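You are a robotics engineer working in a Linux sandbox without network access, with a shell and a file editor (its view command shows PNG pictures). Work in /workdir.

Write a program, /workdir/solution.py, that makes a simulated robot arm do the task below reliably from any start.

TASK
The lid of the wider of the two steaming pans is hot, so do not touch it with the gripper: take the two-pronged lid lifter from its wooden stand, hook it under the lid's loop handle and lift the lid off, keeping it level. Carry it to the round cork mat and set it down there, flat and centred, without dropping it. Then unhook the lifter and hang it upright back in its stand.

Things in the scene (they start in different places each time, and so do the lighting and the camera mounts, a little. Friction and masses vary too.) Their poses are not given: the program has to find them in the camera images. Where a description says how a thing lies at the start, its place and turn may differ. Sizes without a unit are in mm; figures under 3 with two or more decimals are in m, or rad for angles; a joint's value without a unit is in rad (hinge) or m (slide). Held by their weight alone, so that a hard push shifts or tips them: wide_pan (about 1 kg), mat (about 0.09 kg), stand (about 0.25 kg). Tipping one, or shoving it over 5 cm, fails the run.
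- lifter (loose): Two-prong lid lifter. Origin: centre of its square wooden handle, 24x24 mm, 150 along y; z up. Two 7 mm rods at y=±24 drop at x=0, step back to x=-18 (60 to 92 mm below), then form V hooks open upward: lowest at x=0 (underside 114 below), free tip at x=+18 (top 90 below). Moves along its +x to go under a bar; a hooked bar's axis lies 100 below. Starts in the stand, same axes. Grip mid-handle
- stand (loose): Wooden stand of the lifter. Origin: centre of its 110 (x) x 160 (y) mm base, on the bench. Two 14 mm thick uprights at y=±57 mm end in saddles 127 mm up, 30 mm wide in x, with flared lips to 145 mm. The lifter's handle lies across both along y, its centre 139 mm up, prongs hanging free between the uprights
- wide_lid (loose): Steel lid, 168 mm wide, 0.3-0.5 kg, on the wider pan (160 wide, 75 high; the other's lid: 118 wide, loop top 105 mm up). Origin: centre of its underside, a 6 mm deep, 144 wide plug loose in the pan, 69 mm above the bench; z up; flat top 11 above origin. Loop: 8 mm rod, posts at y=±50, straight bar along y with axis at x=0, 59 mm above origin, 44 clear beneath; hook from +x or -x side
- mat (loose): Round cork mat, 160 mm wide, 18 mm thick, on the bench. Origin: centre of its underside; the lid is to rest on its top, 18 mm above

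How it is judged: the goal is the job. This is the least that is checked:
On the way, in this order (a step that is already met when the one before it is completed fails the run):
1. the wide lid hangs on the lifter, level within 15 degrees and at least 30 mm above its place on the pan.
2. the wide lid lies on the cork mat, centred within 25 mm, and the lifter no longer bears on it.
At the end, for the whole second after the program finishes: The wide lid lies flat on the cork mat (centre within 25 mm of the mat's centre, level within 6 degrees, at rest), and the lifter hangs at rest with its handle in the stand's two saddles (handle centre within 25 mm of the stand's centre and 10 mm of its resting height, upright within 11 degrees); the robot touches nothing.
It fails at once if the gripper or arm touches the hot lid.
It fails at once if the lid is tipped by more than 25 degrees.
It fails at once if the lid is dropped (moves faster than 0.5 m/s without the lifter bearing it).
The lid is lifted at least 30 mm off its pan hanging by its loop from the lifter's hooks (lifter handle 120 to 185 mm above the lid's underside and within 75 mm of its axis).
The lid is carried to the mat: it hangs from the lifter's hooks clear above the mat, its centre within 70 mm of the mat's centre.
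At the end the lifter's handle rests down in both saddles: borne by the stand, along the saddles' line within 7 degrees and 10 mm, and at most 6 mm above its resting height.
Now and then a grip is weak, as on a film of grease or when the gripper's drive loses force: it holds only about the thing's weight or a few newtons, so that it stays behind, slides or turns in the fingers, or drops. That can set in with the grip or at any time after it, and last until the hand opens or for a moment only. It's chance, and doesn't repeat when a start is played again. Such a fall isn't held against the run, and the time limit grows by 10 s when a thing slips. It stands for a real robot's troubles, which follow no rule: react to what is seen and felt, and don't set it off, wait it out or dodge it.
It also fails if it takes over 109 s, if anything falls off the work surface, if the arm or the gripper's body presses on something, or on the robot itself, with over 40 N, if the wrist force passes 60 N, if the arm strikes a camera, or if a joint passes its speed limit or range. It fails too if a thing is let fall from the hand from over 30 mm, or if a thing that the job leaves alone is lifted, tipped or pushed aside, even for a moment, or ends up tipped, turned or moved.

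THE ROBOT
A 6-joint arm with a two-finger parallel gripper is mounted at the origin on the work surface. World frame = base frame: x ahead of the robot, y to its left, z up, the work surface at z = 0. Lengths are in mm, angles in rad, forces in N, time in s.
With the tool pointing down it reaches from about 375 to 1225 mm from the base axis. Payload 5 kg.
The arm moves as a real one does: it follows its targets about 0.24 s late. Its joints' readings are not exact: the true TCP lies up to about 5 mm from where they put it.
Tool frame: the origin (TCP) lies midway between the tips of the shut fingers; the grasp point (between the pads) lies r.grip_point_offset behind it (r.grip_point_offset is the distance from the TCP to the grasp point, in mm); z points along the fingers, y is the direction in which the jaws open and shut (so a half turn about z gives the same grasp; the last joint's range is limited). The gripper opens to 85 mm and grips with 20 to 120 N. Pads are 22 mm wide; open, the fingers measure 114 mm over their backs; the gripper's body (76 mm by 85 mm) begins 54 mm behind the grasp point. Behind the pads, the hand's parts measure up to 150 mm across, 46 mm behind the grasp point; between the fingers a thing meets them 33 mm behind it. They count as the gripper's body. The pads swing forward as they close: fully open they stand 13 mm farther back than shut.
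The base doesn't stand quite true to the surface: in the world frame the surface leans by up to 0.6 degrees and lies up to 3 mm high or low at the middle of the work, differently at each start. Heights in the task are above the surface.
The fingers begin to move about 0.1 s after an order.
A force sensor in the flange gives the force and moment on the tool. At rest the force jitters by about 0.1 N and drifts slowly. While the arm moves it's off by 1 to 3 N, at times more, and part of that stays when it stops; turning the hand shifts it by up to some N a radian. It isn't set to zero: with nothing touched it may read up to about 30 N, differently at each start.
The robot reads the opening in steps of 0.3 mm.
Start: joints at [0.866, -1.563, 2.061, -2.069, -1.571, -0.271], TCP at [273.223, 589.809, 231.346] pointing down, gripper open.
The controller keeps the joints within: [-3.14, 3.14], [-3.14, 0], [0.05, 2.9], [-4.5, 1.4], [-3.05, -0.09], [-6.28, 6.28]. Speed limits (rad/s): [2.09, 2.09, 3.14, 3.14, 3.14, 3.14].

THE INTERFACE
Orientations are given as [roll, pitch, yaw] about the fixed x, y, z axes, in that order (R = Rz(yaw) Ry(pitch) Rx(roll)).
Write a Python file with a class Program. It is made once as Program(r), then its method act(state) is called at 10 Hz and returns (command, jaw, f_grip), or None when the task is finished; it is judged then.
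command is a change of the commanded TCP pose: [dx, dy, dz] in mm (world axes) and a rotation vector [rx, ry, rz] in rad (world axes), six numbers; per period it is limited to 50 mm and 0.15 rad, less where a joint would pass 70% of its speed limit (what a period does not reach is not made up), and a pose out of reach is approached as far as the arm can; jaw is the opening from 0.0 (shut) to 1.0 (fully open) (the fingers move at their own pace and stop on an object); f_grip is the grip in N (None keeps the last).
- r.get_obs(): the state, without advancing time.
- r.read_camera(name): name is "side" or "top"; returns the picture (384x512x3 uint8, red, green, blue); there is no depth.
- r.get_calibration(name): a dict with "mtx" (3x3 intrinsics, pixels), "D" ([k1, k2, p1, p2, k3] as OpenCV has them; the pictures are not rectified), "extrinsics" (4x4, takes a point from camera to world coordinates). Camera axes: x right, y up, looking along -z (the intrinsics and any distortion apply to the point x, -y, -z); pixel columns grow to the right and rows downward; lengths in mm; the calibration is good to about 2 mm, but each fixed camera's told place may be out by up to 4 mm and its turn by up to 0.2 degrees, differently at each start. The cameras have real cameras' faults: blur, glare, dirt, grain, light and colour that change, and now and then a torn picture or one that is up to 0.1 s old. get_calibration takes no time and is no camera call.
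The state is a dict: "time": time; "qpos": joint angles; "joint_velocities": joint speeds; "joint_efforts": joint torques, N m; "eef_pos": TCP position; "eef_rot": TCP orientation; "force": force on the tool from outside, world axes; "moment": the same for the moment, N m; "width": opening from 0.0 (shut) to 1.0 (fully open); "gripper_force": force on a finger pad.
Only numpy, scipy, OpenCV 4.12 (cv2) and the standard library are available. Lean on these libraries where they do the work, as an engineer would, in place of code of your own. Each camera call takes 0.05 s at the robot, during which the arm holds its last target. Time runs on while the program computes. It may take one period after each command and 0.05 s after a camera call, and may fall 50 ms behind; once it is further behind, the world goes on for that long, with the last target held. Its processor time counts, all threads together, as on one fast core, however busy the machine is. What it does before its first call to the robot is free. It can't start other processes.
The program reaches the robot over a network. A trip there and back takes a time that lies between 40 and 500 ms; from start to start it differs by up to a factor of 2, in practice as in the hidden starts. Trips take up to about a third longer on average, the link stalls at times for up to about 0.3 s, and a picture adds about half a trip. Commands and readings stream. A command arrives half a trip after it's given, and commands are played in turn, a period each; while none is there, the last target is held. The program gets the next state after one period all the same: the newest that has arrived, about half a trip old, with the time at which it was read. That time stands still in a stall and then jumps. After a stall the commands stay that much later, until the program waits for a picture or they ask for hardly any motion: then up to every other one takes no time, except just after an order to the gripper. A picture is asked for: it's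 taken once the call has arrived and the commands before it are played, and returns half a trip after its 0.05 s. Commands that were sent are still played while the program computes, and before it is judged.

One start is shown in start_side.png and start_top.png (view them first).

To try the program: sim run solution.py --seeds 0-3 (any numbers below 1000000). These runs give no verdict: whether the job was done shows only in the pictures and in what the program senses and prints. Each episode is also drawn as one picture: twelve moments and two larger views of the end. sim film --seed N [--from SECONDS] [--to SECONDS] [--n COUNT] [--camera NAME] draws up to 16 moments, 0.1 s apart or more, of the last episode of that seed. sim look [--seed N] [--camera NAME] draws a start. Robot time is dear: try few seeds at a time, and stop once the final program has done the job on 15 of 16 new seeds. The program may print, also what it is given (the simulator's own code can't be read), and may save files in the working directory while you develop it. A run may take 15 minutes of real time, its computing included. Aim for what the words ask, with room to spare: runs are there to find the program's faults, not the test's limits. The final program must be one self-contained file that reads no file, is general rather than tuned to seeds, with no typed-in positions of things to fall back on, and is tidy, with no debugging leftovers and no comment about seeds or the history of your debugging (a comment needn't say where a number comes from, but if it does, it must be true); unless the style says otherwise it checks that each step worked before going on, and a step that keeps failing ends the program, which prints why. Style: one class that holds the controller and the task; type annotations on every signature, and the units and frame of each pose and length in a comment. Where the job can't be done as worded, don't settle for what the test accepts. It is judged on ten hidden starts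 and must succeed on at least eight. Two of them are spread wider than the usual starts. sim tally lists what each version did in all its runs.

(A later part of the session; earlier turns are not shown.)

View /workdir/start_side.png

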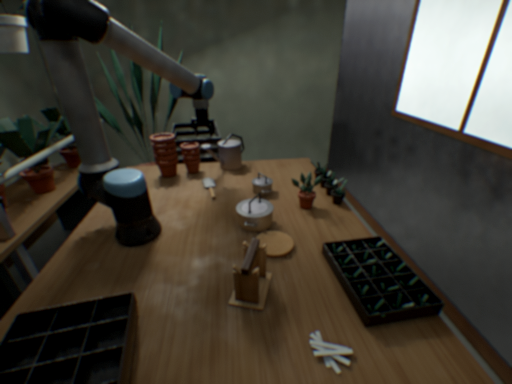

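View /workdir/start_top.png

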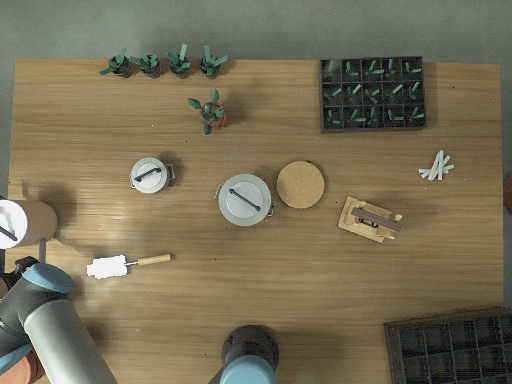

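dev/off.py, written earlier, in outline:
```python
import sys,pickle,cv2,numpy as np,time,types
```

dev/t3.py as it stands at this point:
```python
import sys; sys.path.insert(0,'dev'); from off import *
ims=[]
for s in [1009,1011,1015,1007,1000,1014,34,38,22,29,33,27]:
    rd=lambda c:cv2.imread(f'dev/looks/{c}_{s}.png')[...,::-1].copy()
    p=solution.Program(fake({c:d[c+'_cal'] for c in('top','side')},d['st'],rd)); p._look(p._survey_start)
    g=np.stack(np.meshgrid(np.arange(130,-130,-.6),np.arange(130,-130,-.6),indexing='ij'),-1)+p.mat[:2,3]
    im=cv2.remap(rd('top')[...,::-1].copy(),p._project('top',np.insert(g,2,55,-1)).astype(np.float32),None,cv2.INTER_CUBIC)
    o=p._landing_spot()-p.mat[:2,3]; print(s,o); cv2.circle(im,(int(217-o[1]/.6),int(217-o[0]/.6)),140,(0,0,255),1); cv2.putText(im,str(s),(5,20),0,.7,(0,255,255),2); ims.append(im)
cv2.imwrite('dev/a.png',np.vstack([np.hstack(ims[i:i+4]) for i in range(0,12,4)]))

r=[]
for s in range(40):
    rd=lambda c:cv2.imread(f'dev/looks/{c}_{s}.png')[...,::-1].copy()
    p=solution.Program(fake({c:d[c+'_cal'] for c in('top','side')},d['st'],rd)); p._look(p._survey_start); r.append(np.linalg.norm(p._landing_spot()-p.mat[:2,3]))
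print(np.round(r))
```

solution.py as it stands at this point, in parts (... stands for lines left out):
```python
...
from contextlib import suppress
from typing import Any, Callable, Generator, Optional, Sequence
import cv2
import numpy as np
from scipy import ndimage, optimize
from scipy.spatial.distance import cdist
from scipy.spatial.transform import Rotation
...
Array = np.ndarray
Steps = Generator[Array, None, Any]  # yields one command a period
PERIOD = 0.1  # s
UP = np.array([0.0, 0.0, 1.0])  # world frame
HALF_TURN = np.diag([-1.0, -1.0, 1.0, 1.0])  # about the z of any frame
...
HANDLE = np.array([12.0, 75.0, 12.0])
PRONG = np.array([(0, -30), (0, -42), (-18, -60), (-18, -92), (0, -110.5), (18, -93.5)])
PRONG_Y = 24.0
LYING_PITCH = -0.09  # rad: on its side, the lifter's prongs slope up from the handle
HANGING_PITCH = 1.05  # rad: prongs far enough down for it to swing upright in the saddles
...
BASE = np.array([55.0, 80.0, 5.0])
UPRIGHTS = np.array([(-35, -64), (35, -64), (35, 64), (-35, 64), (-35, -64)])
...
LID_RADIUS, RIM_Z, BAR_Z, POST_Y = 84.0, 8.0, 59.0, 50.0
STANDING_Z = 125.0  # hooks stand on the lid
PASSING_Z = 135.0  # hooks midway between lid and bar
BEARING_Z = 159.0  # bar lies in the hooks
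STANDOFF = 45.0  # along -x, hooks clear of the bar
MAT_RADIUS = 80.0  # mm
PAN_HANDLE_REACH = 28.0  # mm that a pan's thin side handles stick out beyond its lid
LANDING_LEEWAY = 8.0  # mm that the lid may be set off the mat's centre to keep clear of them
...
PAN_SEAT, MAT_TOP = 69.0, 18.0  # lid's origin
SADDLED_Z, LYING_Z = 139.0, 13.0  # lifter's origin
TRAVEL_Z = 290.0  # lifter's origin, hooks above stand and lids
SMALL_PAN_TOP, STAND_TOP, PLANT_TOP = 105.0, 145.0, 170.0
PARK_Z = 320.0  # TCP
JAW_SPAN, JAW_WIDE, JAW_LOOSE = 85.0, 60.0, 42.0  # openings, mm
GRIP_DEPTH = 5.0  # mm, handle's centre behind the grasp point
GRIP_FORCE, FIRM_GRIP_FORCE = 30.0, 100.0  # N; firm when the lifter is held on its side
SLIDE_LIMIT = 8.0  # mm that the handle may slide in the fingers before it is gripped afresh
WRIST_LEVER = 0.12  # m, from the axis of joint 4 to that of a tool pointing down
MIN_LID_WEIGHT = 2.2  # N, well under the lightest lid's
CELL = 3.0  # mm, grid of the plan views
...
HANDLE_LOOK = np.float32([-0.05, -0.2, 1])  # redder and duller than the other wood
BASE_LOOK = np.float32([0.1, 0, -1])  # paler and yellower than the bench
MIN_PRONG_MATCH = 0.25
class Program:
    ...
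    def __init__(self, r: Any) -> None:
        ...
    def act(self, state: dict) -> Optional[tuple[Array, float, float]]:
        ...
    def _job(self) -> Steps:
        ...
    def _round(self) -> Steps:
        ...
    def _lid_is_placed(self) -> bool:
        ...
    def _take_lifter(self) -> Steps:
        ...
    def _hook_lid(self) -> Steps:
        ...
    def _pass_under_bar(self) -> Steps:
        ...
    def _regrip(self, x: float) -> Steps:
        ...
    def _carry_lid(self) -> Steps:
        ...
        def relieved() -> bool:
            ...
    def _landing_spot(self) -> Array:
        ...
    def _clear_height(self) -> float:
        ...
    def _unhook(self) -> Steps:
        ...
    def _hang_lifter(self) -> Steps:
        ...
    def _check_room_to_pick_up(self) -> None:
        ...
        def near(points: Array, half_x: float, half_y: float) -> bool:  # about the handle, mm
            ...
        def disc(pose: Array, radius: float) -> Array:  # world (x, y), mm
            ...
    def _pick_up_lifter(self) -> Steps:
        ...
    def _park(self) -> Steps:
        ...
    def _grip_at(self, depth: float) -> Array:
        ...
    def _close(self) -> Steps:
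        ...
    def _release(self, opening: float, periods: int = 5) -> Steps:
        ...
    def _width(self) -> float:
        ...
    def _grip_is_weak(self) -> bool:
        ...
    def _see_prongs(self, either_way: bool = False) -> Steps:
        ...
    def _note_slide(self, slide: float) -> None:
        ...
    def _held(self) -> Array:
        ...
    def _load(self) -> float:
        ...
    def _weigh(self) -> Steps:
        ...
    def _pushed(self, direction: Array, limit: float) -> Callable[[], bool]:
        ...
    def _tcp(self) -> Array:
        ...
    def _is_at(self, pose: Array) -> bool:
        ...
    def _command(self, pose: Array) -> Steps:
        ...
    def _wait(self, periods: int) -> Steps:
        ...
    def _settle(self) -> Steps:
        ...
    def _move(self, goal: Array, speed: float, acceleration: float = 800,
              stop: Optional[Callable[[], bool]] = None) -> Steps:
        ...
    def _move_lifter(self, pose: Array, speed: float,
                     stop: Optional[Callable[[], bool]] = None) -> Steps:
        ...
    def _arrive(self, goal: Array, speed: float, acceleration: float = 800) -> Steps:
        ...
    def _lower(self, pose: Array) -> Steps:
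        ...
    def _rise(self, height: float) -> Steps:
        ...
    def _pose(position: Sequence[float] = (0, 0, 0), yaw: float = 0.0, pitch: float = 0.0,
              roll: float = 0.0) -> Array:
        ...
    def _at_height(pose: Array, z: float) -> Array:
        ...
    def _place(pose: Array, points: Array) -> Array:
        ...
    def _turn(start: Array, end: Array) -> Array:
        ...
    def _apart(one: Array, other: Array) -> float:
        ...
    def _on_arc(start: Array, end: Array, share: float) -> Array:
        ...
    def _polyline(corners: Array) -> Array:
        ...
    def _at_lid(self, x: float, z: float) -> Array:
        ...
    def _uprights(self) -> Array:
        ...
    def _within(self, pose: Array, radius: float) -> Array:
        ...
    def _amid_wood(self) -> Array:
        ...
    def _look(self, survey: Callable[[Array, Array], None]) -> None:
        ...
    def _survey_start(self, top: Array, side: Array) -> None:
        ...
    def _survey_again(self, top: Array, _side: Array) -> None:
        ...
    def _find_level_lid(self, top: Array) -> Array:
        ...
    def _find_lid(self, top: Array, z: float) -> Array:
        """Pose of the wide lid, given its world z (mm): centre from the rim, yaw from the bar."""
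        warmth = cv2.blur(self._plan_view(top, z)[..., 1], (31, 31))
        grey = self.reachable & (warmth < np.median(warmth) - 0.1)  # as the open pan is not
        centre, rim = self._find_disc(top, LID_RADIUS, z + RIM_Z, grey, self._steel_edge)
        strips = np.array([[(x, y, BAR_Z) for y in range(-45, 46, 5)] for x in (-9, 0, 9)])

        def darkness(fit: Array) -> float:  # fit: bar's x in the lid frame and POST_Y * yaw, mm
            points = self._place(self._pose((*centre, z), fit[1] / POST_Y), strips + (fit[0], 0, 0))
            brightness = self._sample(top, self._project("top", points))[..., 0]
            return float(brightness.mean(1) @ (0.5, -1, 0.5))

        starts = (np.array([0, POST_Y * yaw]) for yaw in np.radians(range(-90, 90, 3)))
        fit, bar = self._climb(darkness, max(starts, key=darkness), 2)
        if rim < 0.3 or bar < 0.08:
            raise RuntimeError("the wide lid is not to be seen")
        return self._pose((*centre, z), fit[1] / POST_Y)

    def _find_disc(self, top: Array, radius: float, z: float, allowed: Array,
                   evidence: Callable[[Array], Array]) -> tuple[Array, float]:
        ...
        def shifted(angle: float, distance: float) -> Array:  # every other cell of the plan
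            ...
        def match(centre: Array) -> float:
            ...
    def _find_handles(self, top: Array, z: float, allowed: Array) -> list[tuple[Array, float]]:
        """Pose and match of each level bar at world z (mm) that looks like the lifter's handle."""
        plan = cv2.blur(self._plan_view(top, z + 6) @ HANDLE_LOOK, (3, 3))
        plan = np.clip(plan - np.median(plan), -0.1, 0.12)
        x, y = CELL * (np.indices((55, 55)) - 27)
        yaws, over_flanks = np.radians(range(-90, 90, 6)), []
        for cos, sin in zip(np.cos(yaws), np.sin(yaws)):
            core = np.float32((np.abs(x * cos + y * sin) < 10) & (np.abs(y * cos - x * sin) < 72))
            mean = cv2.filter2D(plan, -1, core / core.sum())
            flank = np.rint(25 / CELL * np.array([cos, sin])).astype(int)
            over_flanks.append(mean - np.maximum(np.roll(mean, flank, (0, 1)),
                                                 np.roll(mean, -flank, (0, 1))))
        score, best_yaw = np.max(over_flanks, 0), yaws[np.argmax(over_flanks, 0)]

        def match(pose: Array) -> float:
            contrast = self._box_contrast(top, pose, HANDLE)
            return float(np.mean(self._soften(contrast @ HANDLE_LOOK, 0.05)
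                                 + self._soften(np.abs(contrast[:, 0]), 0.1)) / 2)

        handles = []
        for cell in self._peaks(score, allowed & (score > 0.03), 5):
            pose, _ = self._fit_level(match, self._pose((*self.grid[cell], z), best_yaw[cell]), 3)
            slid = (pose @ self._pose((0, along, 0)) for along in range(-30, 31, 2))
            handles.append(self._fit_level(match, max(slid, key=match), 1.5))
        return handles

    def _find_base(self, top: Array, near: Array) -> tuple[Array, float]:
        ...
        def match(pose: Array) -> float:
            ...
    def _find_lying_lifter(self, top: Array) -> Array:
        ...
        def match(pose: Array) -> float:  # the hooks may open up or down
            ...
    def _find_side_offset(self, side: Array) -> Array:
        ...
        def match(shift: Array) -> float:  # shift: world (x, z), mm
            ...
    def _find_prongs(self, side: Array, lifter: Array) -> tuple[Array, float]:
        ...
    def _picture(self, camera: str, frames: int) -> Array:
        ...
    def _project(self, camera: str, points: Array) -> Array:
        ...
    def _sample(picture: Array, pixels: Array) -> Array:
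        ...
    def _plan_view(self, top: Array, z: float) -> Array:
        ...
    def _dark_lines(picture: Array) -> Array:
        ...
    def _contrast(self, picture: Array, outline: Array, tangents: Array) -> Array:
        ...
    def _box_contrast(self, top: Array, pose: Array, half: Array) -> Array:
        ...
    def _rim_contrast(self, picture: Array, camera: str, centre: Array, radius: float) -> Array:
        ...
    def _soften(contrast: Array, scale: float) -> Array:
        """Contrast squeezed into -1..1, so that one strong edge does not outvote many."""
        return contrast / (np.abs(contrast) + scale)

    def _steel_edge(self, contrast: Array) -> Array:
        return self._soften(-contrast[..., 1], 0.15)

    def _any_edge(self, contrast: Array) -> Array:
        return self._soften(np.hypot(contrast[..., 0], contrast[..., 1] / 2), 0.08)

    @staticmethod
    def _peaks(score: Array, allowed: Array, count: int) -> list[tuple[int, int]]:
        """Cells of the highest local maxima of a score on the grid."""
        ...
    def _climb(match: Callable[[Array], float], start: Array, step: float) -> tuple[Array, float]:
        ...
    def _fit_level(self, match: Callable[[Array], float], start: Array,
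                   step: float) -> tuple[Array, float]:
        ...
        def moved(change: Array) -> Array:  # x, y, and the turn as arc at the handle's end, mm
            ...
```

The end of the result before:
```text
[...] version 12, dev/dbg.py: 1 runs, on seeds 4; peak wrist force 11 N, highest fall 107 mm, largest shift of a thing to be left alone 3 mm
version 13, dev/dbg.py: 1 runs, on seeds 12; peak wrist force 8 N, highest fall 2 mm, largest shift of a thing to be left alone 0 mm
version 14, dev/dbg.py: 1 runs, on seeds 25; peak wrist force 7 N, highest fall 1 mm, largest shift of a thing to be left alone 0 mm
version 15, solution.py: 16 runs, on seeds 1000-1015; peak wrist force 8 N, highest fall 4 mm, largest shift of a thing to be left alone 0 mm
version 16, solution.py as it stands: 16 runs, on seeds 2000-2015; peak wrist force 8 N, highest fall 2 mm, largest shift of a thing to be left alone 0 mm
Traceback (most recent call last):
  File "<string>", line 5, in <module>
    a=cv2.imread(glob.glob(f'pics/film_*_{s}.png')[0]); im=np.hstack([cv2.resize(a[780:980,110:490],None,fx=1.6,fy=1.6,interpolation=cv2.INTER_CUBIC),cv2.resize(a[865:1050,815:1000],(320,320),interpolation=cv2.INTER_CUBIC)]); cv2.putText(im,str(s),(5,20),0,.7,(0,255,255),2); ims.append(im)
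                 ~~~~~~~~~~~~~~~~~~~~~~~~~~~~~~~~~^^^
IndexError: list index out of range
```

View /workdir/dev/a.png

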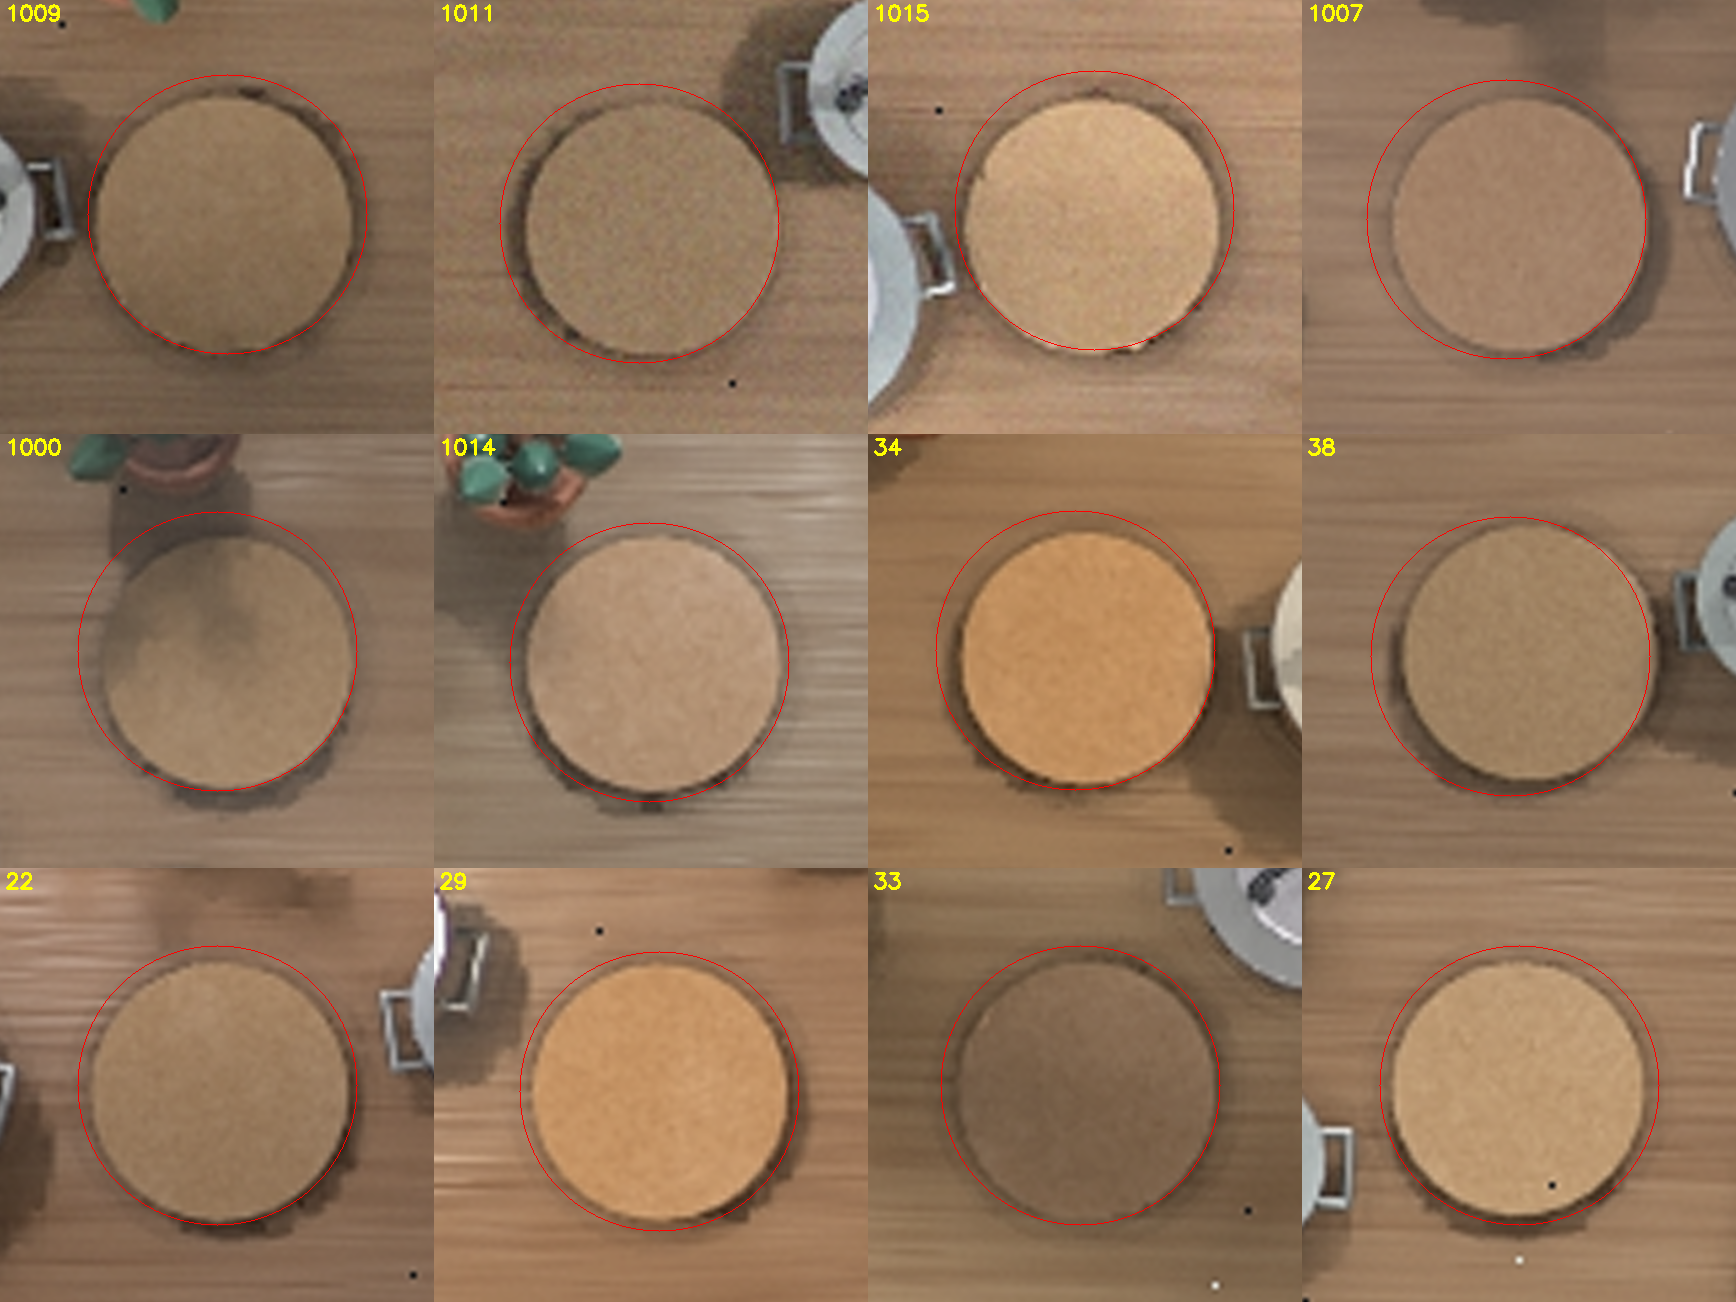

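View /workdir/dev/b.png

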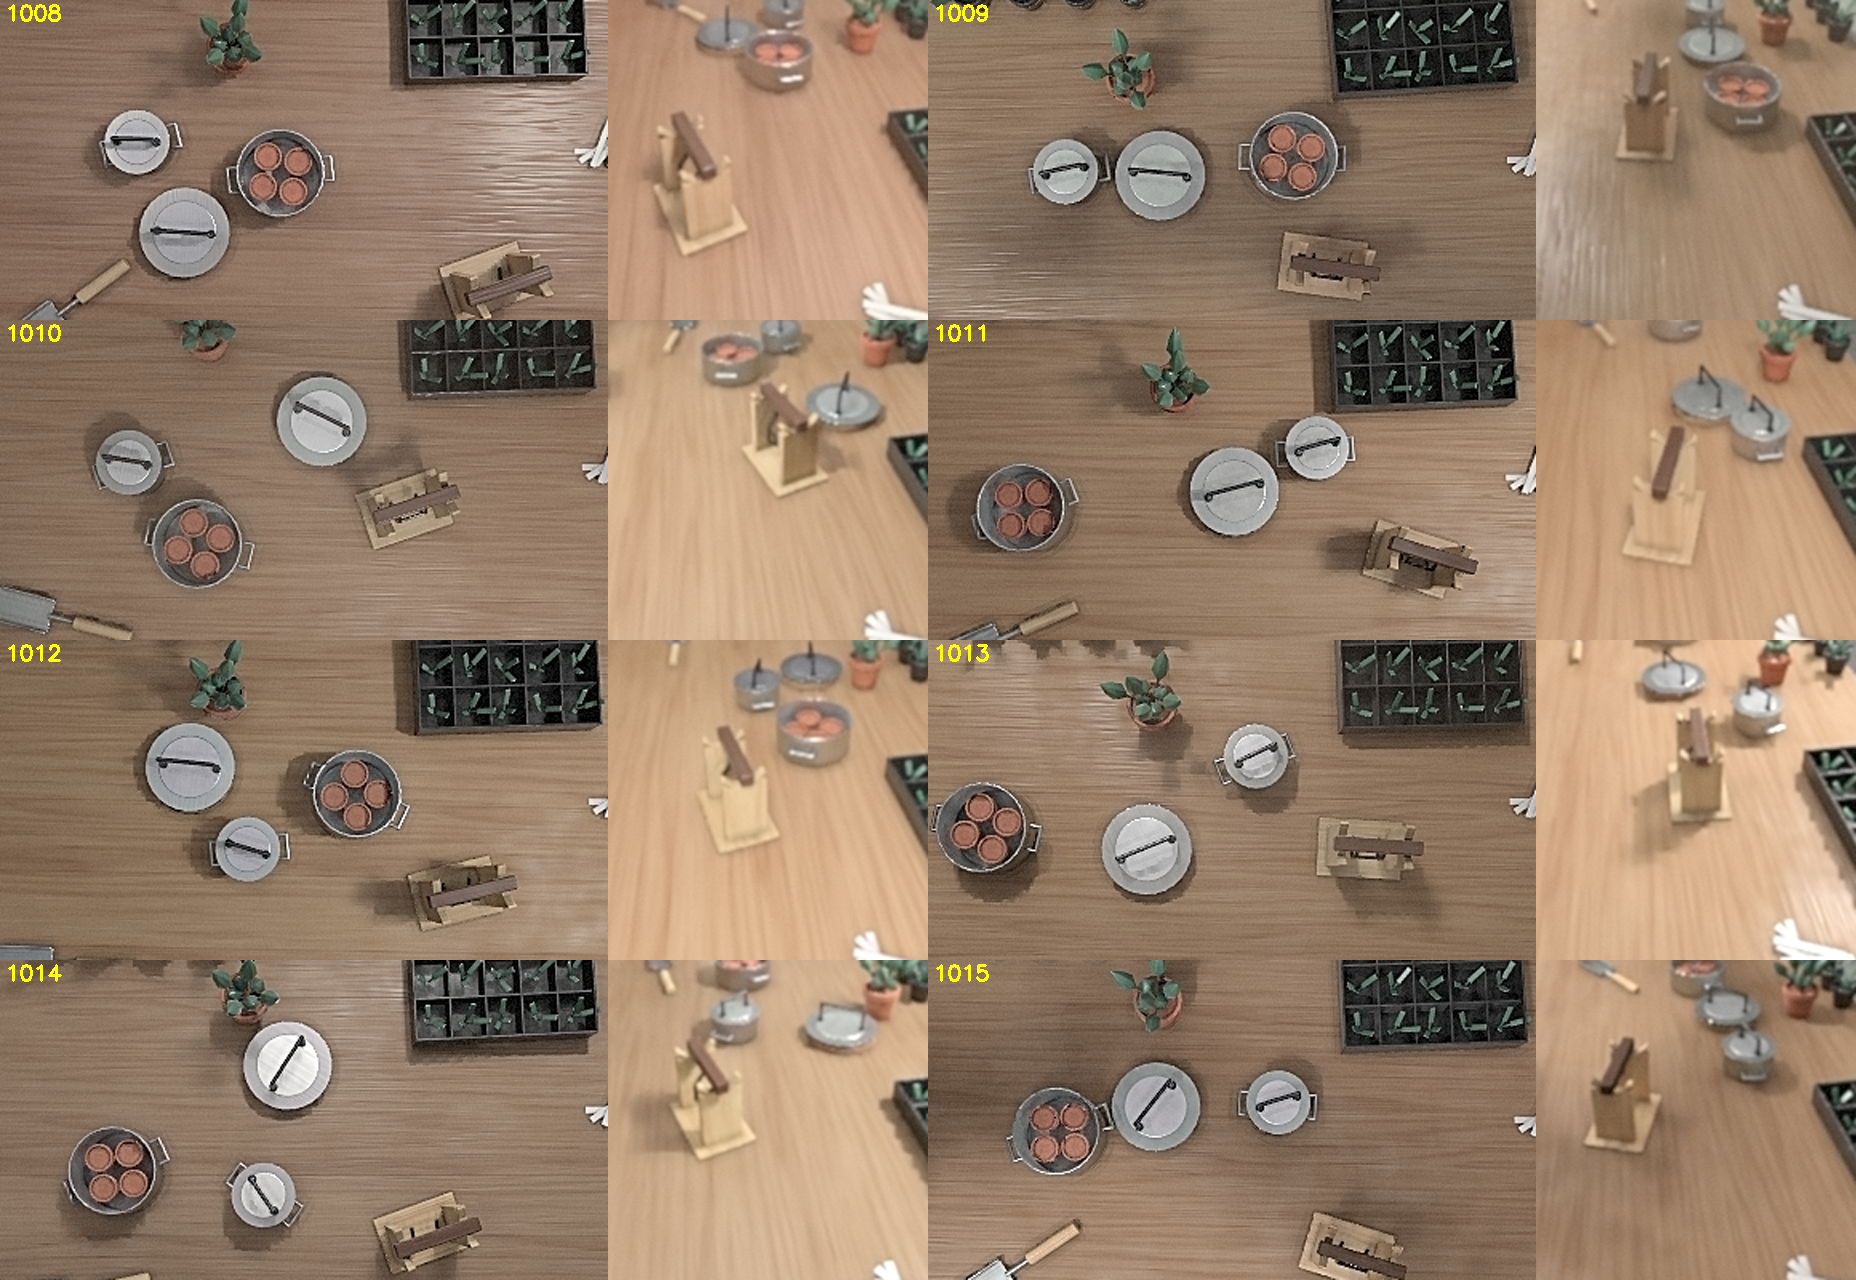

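```bash
cd /workdir; ls pics | grep 20[01]; for s in 2002 $(seq 40 239); do for c in top side; do f=$(sim look --seed $s --camera $c | awk '{print $2}'); mv $f dev/looks/${c}_$s.png; done; done; cat > dev/t4.py <<'E'
import sys; sys.path.insert(0,'dev'); from off import *
from multiprocessing import Pool
class P(solution.Program):
    def _find_disc(s,*a):
        r=super()._find_disc(*a); s.m.append(r[1]); return r
    def _climb(s,f,st,step):
        r=solution.Program._climb(f,st,step)
        if f.__name__=='darkness': s.m.append(r[1])
        return r
    def _find_base(s,*a):
        r=super()._find_base(*a); s.b.append(r[1]); return r
    def _find_handles(s,*a):
        r=super()._find_handles(*a); s.h=[m for _,m in r]; return r
def one(s):
    rd=lambda c:cv2.imread(f'dev/looks/{c}_{s}.png')[...,::-1].copy()
    p=P(fake({c:d[c+'_cal'] for c in('top','side')},d['st'],rd)); p.m=[];p.b=[];p.h=[]; err=''
    try: p._survey_start(p._picture('top',1),p._picture('side',1))
    except RuntimeError as e: err=str(e)
    im=cv2.resize(rd('top')[...,::-1],None,fx=2,fy=2); a=np.linspace(0,6.28,40); C=np.c_[np.cos(a),np.sin(a),0*a]
    if not err:
      for Q,col in((p._place(p.lid,C*84+[0,0,8]),(0,0,255)),(p._place(p.lid,np.array([[0,-50,59],[0,50,59]])),(0,0,255)),(p._place(p.mat,C*80+[0,0,18]),(255,0,0)),(p._place(p.saddled,np.array([[12,75,12],[12,-75,12],[-12,-75,12],[-12,75,12]])),(0,255,255))):
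        cv2.polylines(im,[((p._project('top',Q)+.5)*2*8-4).astype(np.int32)],True,col,1,cv2.LINE_AA,3)
    im=cv2.resize(im[130:570,140:860],None,fx=.68,fy=.68,interpolation=cv2.INTER_AREA); cv2.putText(im,str(s),(5,20),0,.7,(0,255,255),2)
    t=sorted(np.add(p.h,p.b))[::-1]+[0,0]
    return s,err,(p.m+[0,0,0])[:3]+[t[0],t[0]-t[1]],im,np.r_[p.lid[:2,3],p.mat[:2,3],p.saddled[:2,3],np.degrees(np.arctan2(p.saddled[1,0],p.saddled[0,0])),np.degrees(np.arctan2(p.lid[1,0],p.lid[0,0]))]
R=Pool(4).map(one,[2002]+list(range(240)))
M=np.array([r[2] for r in R]); show=[i for i,r in enumerate(R) if r[1]]
for j,n in enumerate(['rim','bar','mat','handle','margin']):
    o=np.argsort(M[:,j])[:6]; print(n,[(R[i][0],round(M[i,j],2)) for i in o]); show+=[i for i in o[:5] if i not in show]
print([(r[0],r[1]) for r in R if r[1]]); G=np.array([r[4] for r in R if not r[1]]); print(G.min(0),G.max(0))
ims=[R[i][3] for i in show[:20]]
while len(ims)%4: ims.append(ims[0]*0)
cv2.imwrite('dev/a.png',np.vstack([np.hstack(ims[i:i+4]) for i in range(0,len(ims),4)]))
E
python3 dev/t4.py
```

View /workdir/dev/a.png

```text
film_55_2000.png
film_55_2001.png
film_55_2003.png
film_55_2004.png
film_55_2005.png
film_55_2006.png
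film_55_2007.png
film_63_2008.png
film_63_2009.png
film_63_2010.png
film_63_2011.png
film_63_2012.png
film_63_2013.png
film_63_2014.png
film_63_2015.png
rim [(78, 0.25), (2002, 0.28), (76, 0.31), (116, 0.33), (41, 0.35), (156, 0.37)]
bar [(90, 0.25), (45, 0.27), (2002, 0.28), (76, 0.3), (119, 0.31), (187, 0.32)]
mat [(2002, 0.0), (78, 0.0), (177, 0.44), (156, 0.52), (90, 0.53), (60, 0.54)]
handle [(2002, 0.0), (78, 0.0), (76, 0.81), (177, 0.83), (178, 0.85), (228, 0.86)]
margin [(2002, 0.0), (78, 0.0), (178, 0.06), (69, 0.08), (84, 0.1), (123, 0.14)]
[(2002, 'the wide lid is not to be seen'), (78, 'the wide lid is not to be seen')]
[ 410.78 -240.94  421.59 -219.21  324.83 -432.97  -20.57  -59.92] [744.57 430.02 736.98 422.07 890.48 219.77  21.05  55.38]
```

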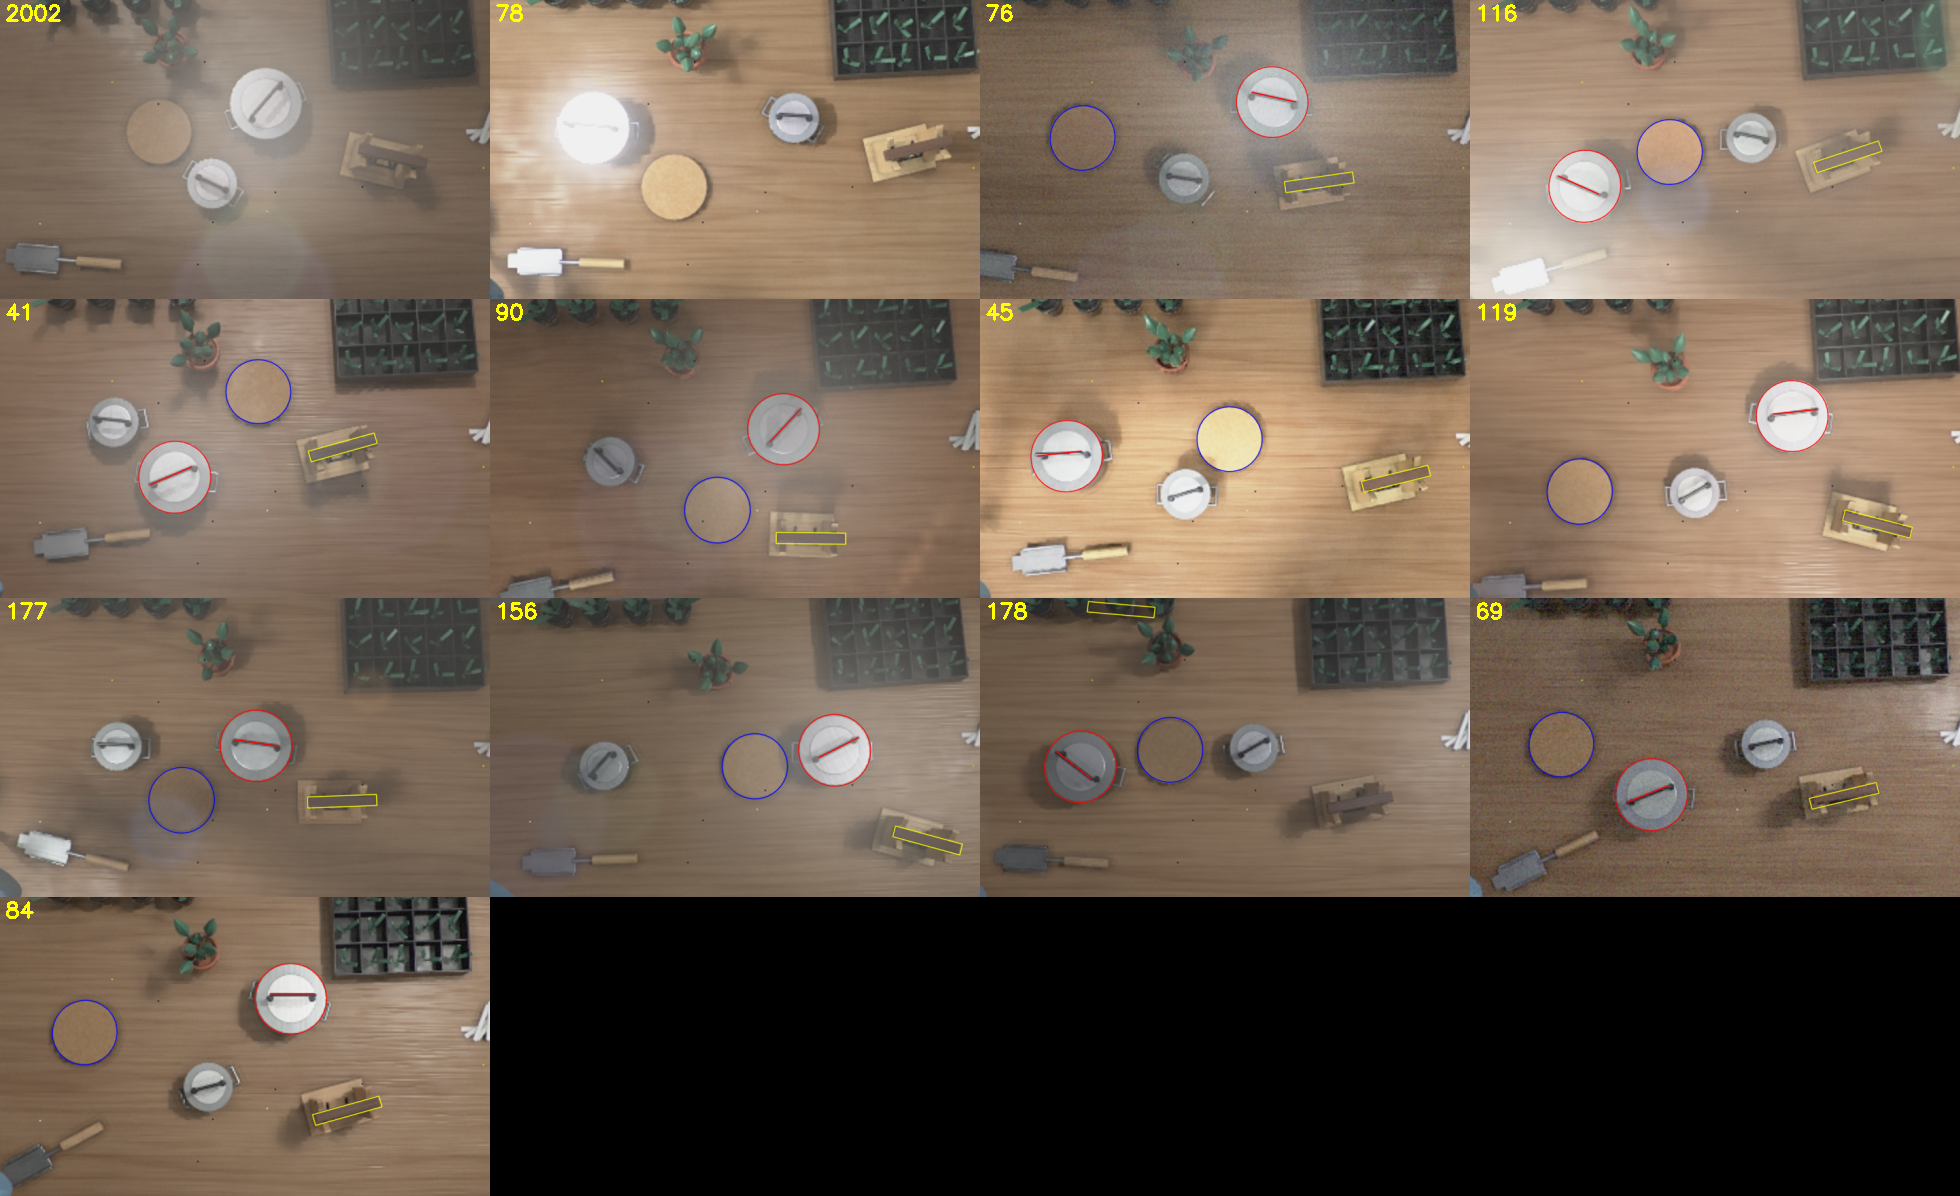

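```bash
cd /workdir; cp solution.py dev/v16.py; python3 - <<'E'
s=open('solution.py').read()
def rep(a,b):
    global s
    assert s.count(a)==1,a
    s=s.replace(a,b)
rep("z + RIM_Z, grey, self._steel_edge)","z + RIM_Z, grey, self._bright_steel_edge)")
rep("""    def _any_edge(""","""    def _bright_steel_edge(self, contrast: Array) -> Array:
        \"\"\"As _steel_edge; brightness stands in where glare has washed the colours out.\"\"\"
        return self._soften(0.4 * np.maximum(contrast[..., 0], 0) - contrast[..., 1], 0.15)

    def _any_edge(""")
rep("if rim < 0.3 or bar < 0.08:","if rim < 0.3 or bar < 0.02:")
rep("""            over_flanks.append(mean - np.maximum(np.roll(mean, flank, (0, 1)),
                                                 np.roll(mean, -flank, (0, 1))))
""","""            beside = np.maximum(np.roll(mean, flank, (0, 1)), np.roll(mean, -flank, (0, 1)))
            over_flanks.append(mean - np.maximum(beside, -0.04))  # leaves make anything look red
""")
open('solution.py','w').write(s)
s=open('dev/t4.py').read()
s=s.replace("s.b.append(r[1]); return r","s.b.append(r[1]); s.o.append(np.abs((np.linalg.inv(r[0])@a[1])[:2,3]).max()); return r").replace("p.h=[]; err","p.h=[];p.o=[]; err").replace("[t[0],t[0]-t[1]]","[t[0],t[0]-t[1],-p.o[int(np.argmax(np.add(p.h,p.b)))] if p.h else 0]").replace("'margin']","'margin','off']").replace("o[:5]","o[:4]").replace("show[:20]","show[:24]")
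s+="\npickle.dump({r[0]:r[4] for r in R},open(sys.argv[1],'wb'))\n"
open('dev/t4.py','w').write(s)
E
python3 dev/t4.py dev/new.pkl
```

View /workdir/dev/a.png

```text
rim [(78, 0.3), (76, 0.5), (2002, 0.5), (116, 0.53), (90, 0.53), (41, 0.55)]
bar [(78, 0.09), (90, 0.24), (45, 0.27), (2002, 0.28), (76, 0.3), (119, 0.31)]
mat [(177, 0.44), (156, 0.52), (90, 0.53), (60, 0.54), (158, 0.54), (99, 0.54)]
handle [(76, 0.81), (177, 0.83), (178, 0.85), (228, 0.86), (84, 0.86), (182, 0.89)]
margin [(178, 0.06), (69, 0.08), (84, 0.1), (123, 0.14), (182, 0.16), (76, 0.18)]
off [(178, -20.29), (153, -15.01), (197, -9.14), (11, -9.09), (39, -8.87), (129, -8.74)]
[]
[ 410.68 -345.    421.59 -219.21  324.83 -432.97  -20.57  -59.92] [834.   429.89 736.98 422.07 890.48 219.77  21.12  56.93]
```

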